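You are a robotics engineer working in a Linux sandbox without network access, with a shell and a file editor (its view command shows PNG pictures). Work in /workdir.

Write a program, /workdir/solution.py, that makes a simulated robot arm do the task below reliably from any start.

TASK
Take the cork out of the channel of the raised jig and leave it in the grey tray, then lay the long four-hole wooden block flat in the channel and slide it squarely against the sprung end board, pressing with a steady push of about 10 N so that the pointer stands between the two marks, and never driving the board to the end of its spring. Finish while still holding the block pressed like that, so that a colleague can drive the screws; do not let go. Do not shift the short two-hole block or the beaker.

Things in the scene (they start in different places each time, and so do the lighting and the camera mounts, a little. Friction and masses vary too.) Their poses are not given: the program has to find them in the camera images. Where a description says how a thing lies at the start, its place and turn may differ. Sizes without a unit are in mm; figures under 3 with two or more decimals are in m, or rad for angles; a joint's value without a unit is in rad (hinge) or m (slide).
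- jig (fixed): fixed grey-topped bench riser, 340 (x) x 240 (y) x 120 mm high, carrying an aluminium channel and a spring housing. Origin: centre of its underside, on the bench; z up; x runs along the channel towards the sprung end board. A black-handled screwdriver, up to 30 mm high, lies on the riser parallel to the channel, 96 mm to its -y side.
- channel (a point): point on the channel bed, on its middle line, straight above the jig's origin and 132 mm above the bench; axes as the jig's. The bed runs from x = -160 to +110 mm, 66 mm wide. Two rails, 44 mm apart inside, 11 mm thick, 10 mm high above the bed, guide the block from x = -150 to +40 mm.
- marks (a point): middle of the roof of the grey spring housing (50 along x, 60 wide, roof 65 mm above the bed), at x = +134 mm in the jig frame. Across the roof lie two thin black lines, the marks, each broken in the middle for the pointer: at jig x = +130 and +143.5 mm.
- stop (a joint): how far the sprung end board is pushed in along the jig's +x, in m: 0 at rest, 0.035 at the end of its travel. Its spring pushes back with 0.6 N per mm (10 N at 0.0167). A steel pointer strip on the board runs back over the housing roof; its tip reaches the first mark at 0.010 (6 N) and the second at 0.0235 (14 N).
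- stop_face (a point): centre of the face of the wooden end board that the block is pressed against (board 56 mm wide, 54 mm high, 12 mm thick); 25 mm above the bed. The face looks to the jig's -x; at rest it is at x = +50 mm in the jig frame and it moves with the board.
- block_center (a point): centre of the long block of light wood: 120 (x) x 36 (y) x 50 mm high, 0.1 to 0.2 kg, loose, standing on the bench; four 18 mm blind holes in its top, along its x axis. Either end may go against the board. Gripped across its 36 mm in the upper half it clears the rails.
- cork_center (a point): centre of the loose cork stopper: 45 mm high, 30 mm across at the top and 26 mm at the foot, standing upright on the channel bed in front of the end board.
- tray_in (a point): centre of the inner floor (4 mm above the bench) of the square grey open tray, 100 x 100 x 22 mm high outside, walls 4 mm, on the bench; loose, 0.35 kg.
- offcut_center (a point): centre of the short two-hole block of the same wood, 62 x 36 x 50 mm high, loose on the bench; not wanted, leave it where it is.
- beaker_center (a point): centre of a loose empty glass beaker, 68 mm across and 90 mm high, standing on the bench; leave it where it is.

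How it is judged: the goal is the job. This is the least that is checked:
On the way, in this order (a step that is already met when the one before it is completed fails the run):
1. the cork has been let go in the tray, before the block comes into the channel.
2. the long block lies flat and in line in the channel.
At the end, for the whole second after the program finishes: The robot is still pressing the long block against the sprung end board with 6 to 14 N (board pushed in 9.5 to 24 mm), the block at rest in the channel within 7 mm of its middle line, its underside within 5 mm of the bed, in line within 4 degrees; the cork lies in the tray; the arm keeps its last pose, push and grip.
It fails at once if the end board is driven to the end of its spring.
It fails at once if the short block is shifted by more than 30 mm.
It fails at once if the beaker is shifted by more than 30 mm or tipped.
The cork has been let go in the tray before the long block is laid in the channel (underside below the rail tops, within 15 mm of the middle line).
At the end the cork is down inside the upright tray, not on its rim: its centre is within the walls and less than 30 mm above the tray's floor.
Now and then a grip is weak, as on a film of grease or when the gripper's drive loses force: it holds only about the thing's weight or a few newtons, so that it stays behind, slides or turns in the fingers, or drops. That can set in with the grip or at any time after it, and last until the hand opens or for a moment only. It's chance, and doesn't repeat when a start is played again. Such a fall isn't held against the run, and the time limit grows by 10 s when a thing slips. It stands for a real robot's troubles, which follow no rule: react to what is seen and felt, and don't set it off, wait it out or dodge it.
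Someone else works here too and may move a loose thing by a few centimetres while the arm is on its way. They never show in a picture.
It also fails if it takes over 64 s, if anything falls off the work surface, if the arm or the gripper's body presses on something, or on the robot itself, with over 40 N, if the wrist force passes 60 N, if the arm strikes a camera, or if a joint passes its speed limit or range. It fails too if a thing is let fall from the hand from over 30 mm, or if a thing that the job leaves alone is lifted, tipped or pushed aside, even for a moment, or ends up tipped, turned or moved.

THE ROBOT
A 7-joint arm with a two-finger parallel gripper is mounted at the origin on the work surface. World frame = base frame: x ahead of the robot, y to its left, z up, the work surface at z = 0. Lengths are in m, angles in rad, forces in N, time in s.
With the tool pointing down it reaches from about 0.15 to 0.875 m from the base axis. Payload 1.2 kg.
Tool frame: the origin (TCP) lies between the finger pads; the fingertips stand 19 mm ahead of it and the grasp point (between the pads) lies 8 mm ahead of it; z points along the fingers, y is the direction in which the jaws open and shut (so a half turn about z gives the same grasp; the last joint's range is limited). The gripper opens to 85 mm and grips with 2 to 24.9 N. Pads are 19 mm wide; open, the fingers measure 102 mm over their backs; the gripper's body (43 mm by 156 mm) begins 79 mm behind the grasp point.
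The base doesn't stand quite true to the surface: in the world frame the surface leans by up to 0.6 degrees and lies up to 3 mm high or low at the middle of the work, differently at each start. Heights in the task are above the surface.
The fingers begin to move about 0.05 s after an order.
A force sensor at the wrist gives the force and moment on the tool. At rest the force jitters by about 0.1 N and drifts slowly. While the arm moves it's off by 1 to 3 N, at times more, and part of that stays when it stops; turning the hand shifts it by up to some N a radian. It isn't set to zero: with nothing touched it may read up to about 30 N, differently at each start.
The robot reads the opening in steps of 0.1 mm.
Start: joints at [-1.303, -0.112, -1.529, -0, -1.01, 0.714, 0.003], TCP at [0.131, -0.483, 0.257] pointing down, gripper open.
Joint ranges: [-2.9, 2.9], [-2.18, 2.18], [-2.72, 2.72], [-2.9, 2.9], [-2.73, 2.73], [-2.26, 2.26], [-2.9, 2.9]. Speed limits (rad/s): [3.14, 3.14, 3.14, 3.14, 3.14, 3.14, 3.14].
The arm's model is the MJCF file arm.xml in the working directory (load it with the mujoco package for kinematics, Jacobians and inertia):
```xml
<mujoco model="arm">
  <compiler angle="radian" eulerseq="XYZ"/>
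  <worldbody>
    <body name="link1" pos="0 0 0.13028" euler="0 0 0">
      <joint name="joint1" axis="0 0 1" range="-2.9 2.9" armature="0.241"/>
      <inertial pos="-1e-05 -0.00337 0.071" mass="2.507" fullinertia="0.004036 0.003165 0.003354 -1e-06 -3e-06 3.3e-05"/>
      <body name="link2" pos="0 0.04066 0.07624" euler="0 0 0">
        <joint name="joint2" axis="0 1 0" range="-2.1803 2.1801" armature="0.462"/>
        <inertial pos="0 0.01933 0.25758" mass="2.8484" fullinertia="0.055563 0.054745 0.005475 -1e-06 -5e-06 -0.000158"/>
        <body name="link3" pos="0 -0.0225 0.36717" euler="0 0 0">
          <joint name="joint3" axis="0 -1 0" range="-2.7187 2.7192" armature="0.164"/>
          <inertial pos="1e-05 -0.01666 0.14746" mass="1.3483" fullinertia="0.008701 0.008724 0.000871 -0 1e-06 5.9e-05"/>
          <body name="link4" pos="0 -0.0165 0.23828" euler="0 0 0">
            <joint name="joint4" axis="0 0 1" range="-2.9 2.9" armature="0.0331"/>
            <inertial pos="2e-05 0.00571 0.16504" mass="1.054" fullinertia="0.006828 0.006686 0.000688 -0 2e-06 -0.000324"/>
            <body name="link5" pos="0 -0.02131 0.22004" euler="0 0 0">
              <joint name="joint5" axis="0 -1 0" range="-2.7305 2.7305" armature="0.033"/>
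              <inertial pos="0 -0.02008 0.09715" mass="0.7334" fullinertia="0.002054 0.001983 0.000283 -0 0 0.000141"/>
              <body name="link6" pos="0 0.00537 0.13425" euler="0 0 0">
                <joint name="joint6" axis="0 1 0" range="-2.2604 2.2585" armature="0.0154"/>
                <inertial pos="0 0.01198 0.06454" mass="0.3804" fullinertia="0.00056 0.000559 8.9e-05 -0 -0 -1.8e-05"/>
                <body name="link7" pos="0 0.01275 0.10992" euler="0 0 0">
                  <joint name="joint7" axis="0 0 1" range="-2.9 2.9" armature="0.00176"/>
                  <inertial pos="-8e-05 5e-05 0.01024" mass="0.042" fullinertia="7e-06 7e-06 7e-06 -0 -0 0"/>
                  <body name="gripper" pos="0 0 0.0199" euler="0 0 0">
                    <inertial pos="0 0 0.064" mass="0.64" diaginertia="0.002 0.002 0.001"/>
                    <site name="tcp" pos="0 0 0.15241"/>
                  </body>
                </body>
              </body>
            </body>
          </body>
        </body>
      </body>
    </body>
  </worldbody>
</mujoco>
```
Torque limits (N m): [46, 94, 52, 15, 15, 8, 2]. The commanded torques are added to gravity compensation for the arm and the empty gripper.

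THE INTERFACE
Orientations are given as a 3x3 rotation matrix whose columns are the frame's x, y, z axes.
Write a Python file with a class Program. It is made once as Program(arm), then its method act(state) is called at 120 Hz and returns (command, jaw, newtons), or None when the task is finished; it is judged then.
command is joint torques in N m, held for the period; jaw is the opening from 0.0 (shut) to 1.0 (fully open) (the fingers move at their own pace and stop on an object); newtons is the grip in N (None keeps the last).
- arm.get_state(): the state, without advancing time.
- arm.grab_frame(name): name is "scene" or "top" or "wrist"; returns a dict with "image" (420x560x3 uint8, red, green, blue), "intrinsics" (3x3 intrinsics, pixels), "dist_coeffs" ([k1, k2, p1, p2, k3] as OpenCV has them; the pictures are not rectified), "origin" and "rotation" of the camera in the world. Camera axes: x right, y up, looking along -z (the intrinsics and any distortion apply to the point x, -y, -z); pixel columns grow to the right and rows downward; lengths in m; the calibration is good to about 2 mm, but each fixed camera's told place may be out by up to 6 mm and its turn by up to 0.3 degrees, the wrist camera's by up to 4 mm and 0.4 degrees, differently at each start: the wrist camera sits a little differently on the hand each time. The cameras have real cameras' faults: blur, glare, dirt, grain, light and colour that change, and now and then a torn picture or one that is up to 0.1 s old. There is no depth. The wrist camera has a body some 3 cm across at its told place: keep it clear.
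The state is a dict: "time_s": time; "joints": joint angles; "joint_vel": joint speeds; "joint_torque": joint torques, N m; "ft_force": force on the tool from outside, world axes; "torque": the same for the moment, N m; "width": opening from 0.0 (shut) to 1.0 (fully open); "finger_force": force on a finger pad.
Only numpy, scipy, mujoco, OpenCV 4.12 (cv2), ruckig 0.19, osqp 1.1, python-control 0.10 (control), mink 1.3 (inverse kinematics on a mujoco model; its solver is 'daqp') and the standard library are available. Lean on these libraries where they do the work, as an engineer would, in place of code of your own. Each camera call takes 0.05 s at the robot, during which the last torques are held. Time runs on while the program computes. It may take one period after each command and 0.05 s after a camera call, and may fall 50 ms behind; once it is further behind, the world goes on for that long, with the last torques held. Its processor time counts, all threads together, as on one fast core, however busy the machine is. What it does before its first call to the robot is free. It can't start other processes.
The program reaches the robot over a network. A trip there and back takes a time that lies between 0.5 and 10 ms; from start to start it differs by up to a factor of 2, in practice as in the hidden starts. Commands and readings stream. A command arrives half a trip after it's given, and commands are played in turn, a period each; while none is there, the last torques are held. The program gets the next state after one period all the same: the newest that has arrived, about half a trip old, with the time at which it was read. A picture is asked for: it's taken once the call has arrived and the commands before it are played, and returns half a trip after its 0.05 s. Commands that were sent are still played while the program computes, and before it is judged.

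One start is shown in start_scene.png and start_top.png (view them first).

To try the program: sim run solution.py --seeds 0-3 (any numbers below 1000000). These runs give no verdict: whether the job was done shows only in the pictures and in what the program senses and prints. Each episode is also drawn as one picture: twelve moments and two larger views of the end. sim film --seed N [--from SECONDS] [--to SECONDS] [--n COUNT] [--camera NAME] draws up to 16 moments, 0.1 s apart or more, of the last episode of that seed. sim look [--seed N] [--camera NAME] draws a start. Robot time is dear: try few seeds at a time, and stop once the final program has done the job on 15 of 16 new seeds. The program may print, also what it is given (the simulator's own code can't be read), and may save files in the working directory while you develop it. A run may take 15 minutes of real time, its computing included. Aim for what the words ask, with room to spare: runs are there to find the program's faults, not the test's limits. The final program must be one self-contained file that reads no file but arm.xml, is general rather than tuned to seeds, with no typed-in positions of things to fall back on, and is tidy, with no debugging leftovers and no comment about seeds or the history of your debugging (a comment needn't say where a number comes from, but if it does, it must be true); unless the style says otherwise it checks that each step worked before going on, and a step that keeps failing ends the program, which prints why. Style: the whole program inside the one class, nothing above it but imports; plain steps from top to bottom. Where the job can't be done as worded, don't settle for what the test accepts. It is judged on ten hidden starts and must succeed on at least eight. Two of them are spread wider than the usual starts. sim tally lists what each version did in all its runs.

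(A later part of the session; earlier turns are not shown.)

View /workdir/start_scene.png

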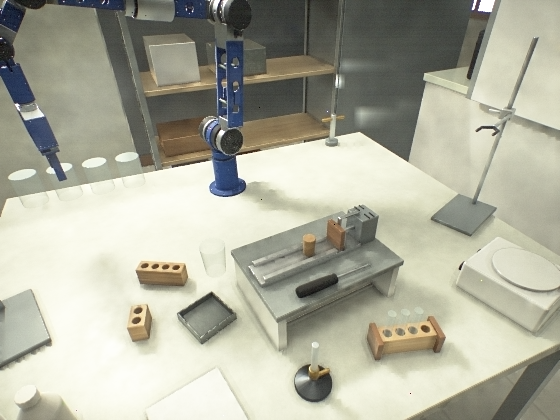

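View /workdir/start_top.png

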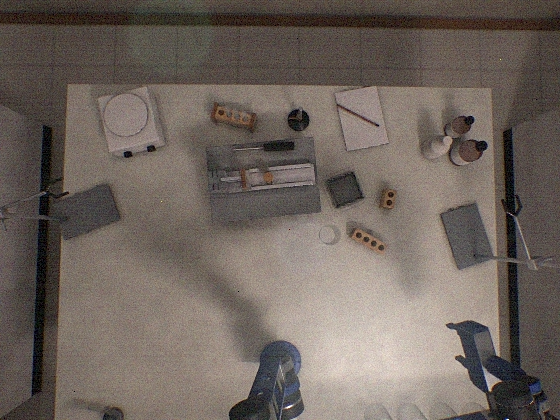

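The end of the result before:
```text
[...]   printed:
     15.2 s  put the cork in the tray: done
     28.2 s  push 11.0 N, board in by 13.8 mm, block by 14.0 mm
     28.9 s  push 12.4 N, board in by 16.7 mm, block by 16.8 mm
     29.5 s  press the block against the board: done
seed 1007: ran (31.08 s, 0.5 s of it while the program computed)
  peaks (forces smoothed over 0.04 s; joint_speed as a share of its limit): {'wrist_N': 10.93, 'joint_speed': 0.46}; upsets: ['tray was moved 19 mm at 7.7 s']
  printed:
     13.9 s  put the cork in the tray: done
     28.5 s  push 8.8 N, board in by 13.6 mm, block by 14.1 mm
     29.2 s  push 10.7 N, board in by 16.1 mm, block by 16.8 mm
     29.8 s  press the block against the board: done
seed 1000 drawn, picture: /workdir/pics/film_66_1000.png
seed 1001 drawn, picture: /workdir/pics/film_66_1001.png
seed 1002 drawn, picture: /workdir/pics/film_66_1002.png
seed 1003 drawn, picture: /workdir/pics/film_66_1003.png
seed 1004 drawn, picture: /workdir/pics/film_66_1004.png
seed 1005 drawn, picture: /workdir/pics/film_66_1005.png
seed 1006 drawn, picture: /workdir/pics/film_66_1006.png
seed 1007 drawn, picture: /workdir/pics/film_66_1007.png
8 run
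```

```bash
cd /workdir; sim run solution.py --seeds 1008-1015 | grep -v 'survey the bench: done\|camera: done\|jig: done\|printed\|drawn'; python - <<'E'
import cv2,glob,numpy as np
for k in (0,1):
    T=[]
    for s in range(1000+8*k,1008+8*k):
        im=cv2.imread(glob.glob(f'pics/film_*_{s}.png')[0])
        a=cv2.resize(im[90:225,20:260],(400,225));b=cv2.resize(im[540:675,920:1160],(400,225))
        t=np.hstack([np.vstack([a,b]),im[675:1125,:600]]);cv2.putText(t,str(s),(5,20),0,.7,(0,0,255),2);T.append(t)
    cv2.imwrite(f'dev/f{k}.png',np.vstack([np.hstack(T[i:i+2]) for i in range(0,8,2)]))
E
sim tally solution.py
```

View /workdir/dev/f0.png

View /workdir/dev/f1.png

```text
seed 1008: ran (28.79 s, 0.48 s of it while the program computed)
  peaks (forces smoothed over 0.04 s; joint_speed as a share of its limit): {'wrist_N': 12.04, 'joint_speed': 0.36}; upsets: ['tray was moved 19 mm at 8.8 s']
     13.0 s  put the cork in the tray: done
     26.2 s  push 11.0 N, board in by 13.6 mm, block by 14.1 mm
     26.9 s  push 12.6 N, board in by 16.0 mm, block by 16.7 mm
     27.5 s  press the block against the board: done
seed 1009: ran (31.07 s, 0.49 s of it while the program computed)
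  peaks (forces smoothed over 0.04 s; joint_speed as a share of its limit): {'wrist_N': 12.16, 'joint_speed': 0.38}; upsets: ['tray was moved 32 mm at 8.6 s']
     15.7 s  put the cork in the tray: done
     28.5 s  push 8.8 N, board in by 13.4 mm, block by 14.1 mm
     29.2 s  push 11.0 N, board in by 16.2 mm, block by 17.0 mm
     29.8 s  press the block against the board: done
seed 1010: ran (30.5 s, 0.49 s of it while the program computed)
  peaks (forces smoothed over 0.04 s; joint_speed as a share of its limit): {'wrist_N': 10.18, 'joint_speed': 0.35}
     13.1 s  put the cork in the tray: done
     26.9 s  push 2.1 N, board in by 2.2 mm, block by 4.0 mm
     27.9 s  push 9.2 N, board in by 13.2 mm, block by 14.8 mm
     28.6 s  push 10.2 N, board in by 15.3 mm, block by 16.9 mm
     29.2 s  press the block against the board: done
seed 1011: ran (33.02 s, 0.47 s of it while the program computed)
  peaks (forces smoothed over 0.04 s; joint_speed as a share of its limit): {'wrist_N': 13.21, 'joint_speed': 0.43}; upsets: ['tray was moved 32 mm at 7.8 s']
     13.9 s  put the cork in the tray: done
     20.5 s  press the block against the board: the grip gave way
     30.5 s  push 11.1 N, board in by 14.0 mm, block by 14.8 mm
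     31.2 s  push 12.4 N, board in by 15.9 mm, block by 16.7 mm
     31.7 s  press the block against the board: done
seed 1012: ran (28.5 s, 0.46 s of it while the program computed)
  peaks (forces smoothed over 0.04 s; joint_speed as a share of its limit): {'wrist_N': 10.87, 'joint_speed': 0.4}
     12.5 s  put the cork in the tray: done
     25.9 s  push 9.3 N, board in by 14.2 mm, block by 14.7 mm
     26.6 s  push 10.8 N, board in by 16.6 mm, block by 17.1 mm
     27.2 s  press the block against the board: done
seed 1013: ran (30.93 s, 0.49 s of it while the program computed)
  peaks (forces smoothed over 0.04 s; joint_speed as a share of its limit): {'wrist_N': 12.1, 'joint_speed': 0.46}; upsets: ['tray was moved 30 mm at 7.7 s']
     13.9 s  put the cork in the tray: done
     28.4 s  push 9.8 N, board in by 13.9 mm, block by 14.3 mm
     29.1 s  push 11.6 N, board in by 16.5 mm, block by 16.7 mm
     29.6 s  press the block against the board: done
seed 1014: ran (27.17 s, 0.52 s of it while the program computed)
  peaks (forces smoothed over 0.04 s; joint_speed as a share of its limit): {'wrist_N': 10.71, 'joint_speed': 0.38}
     12.1 s  put the cork in the tray: done
     24.6 s  push 9.3 N, board in by 12.1 mm, block by 13.7 mm
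     25.3 s  push 10.7 N, board in by 15.2 mm, block by 16.7 mm
     25.9 s  press the block against the board: done
seed 1015: ran (30.35 s, 0.5 s of it while the program computed)
  peaks (forces smoothed over 0.04 s; joint_speed as a share of its limit): {'wrist_N': 13.68, 'joint_speed': 0.36}; upsets: ['tray was moved 29 mm at 7.3 s']
     13.5 s  put the cork in the tray: done
     27.8 s  push 11.6 N, board in by 14.5 mm, block by 14.6 mm
     28.5 s  push 12.6 N, board in by 16.8 mm, block by 16.9 mm
     29.1 s  press the block against the board: done
8 run
version 1, dev/cap.py: 2 runs, on seeds 0-1; peak wrist force 1 N, highest fall 0 mm, largest shift of a thing to be left alone 0 mm
version 2, dev/cap.py: 22 runs, on seeds 2-23; peak wrist force 1 N, highest fall 0 mm, largest shift of a thing to be left alone 0 mm
version 3, dev/probe.py: 2 runs, on seeds 0-1; peak wrist force 3 N, highest fall 0 mm, largest shift of a thing to be left alone 0 mm
version 4, dev/dbg.py: 7 runs, on seeds 0-6; peak wrist force 14 N, highest fall 0 mm, largest shift of a thing to be left alone 0 mm
version 5, dev/dbg.py: 4 runs, on seeds 0,2,5,7; peak wrist force 14 N, highest fall 0 mm, largest shift of a thing to be left alone 0 mm
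version 6, dev/inj.py: 9 runs, on seeds 8-11,24-27; peak wrist force 13 N, highest fall 115 mm, largest shift of a thing to be left alone 45 mm
version 7, dev/dbg.py: 12 runs, on seeds 12-23; peak wrist force 13 N, highest fall 0 mm, largest shift of a thing to be left alone 0 mm
version 8, solution.py as it stands: 16 runs, on seeds 1000-1015; peak wrist force 14 N, highest fall 0 mm, largest shift of a thing to be left alone 0 mm
```

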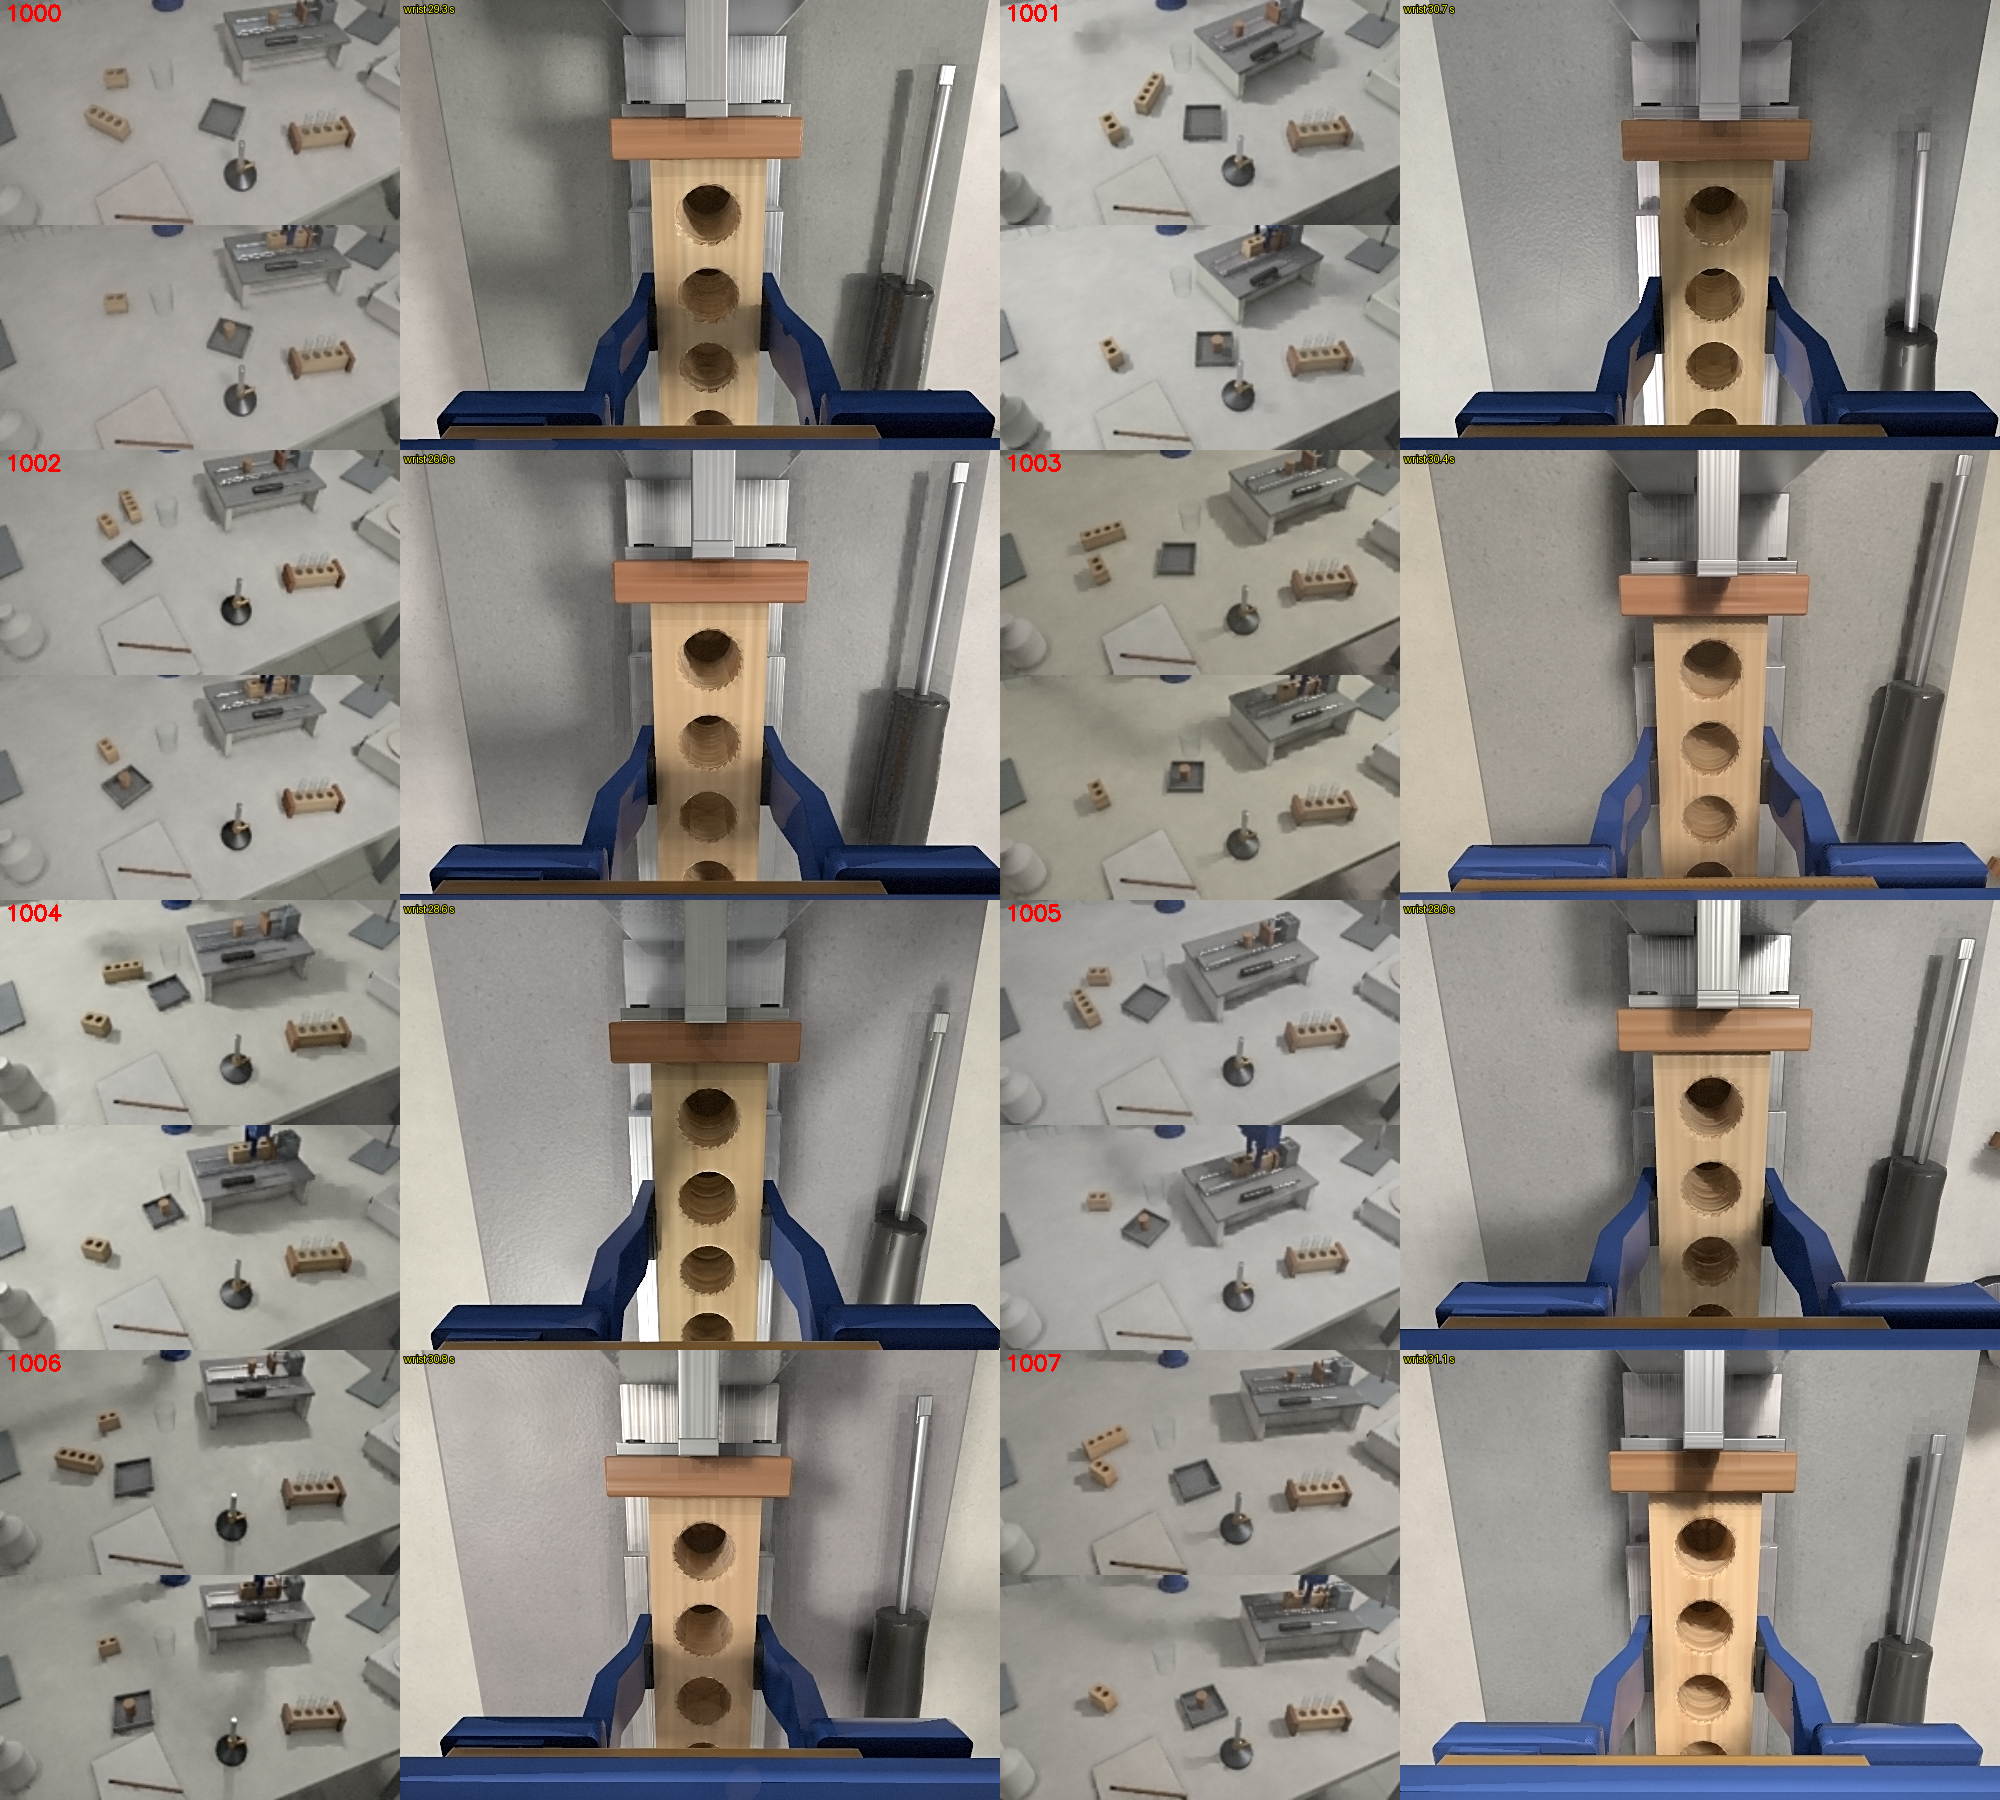

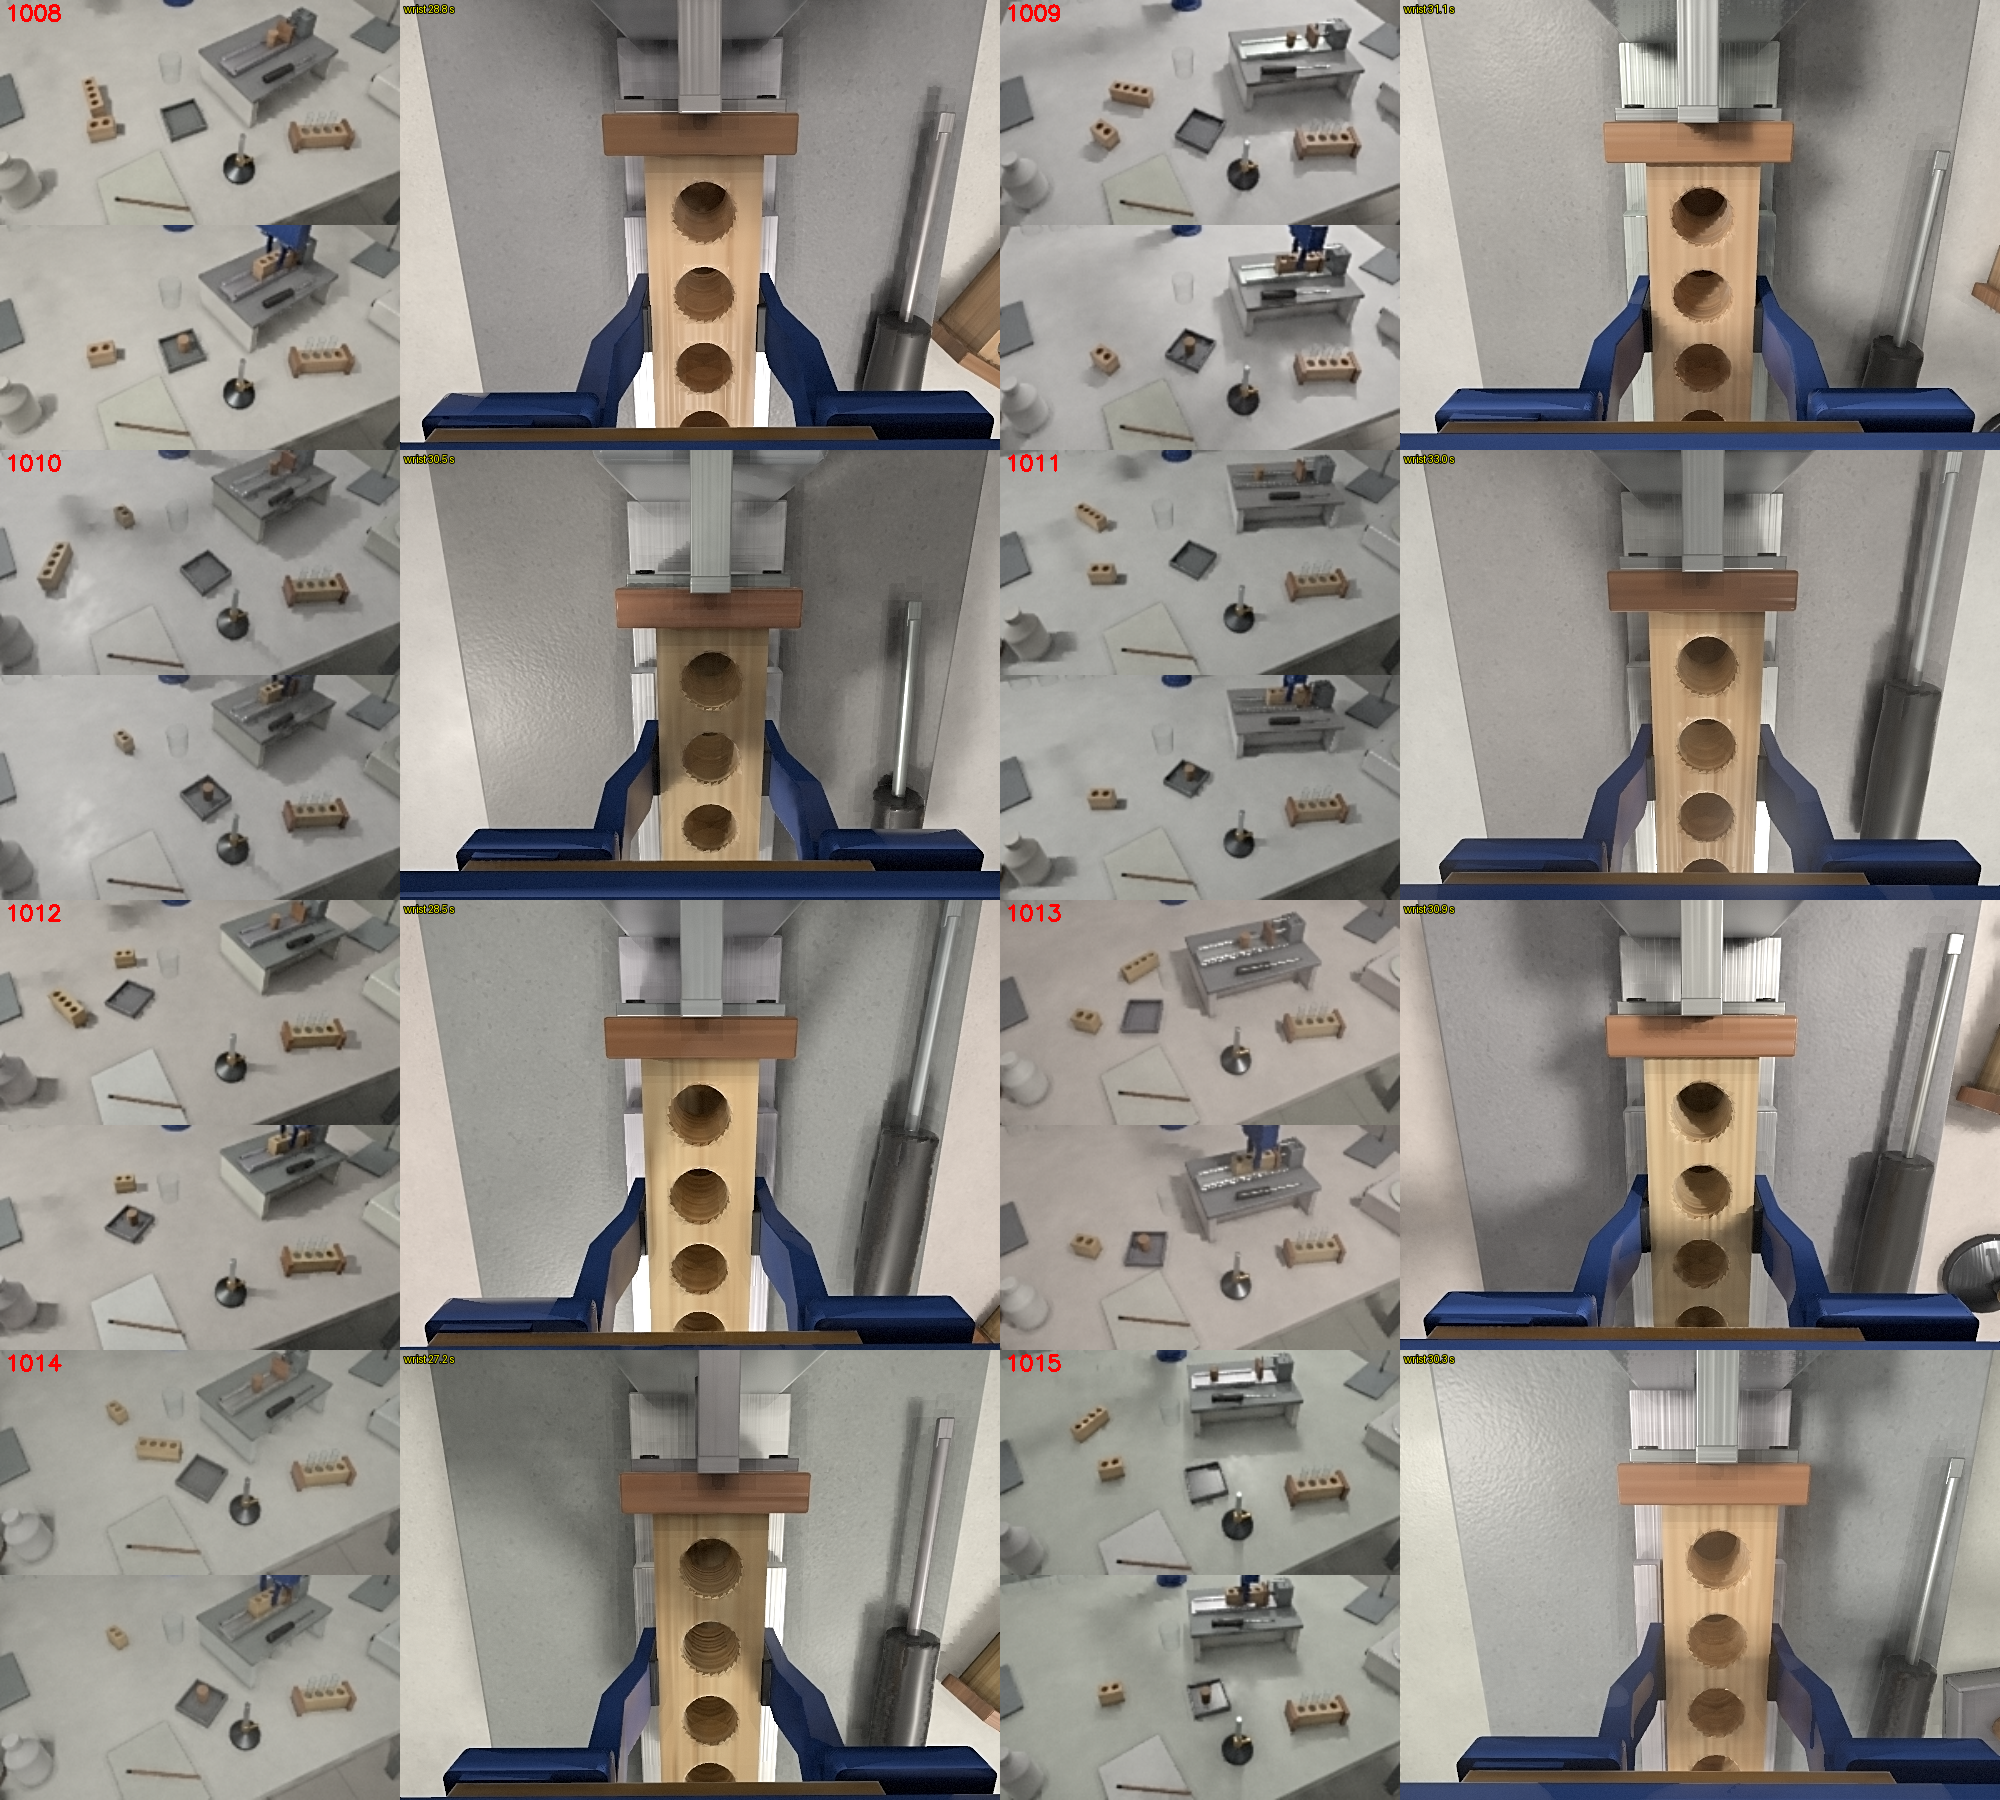

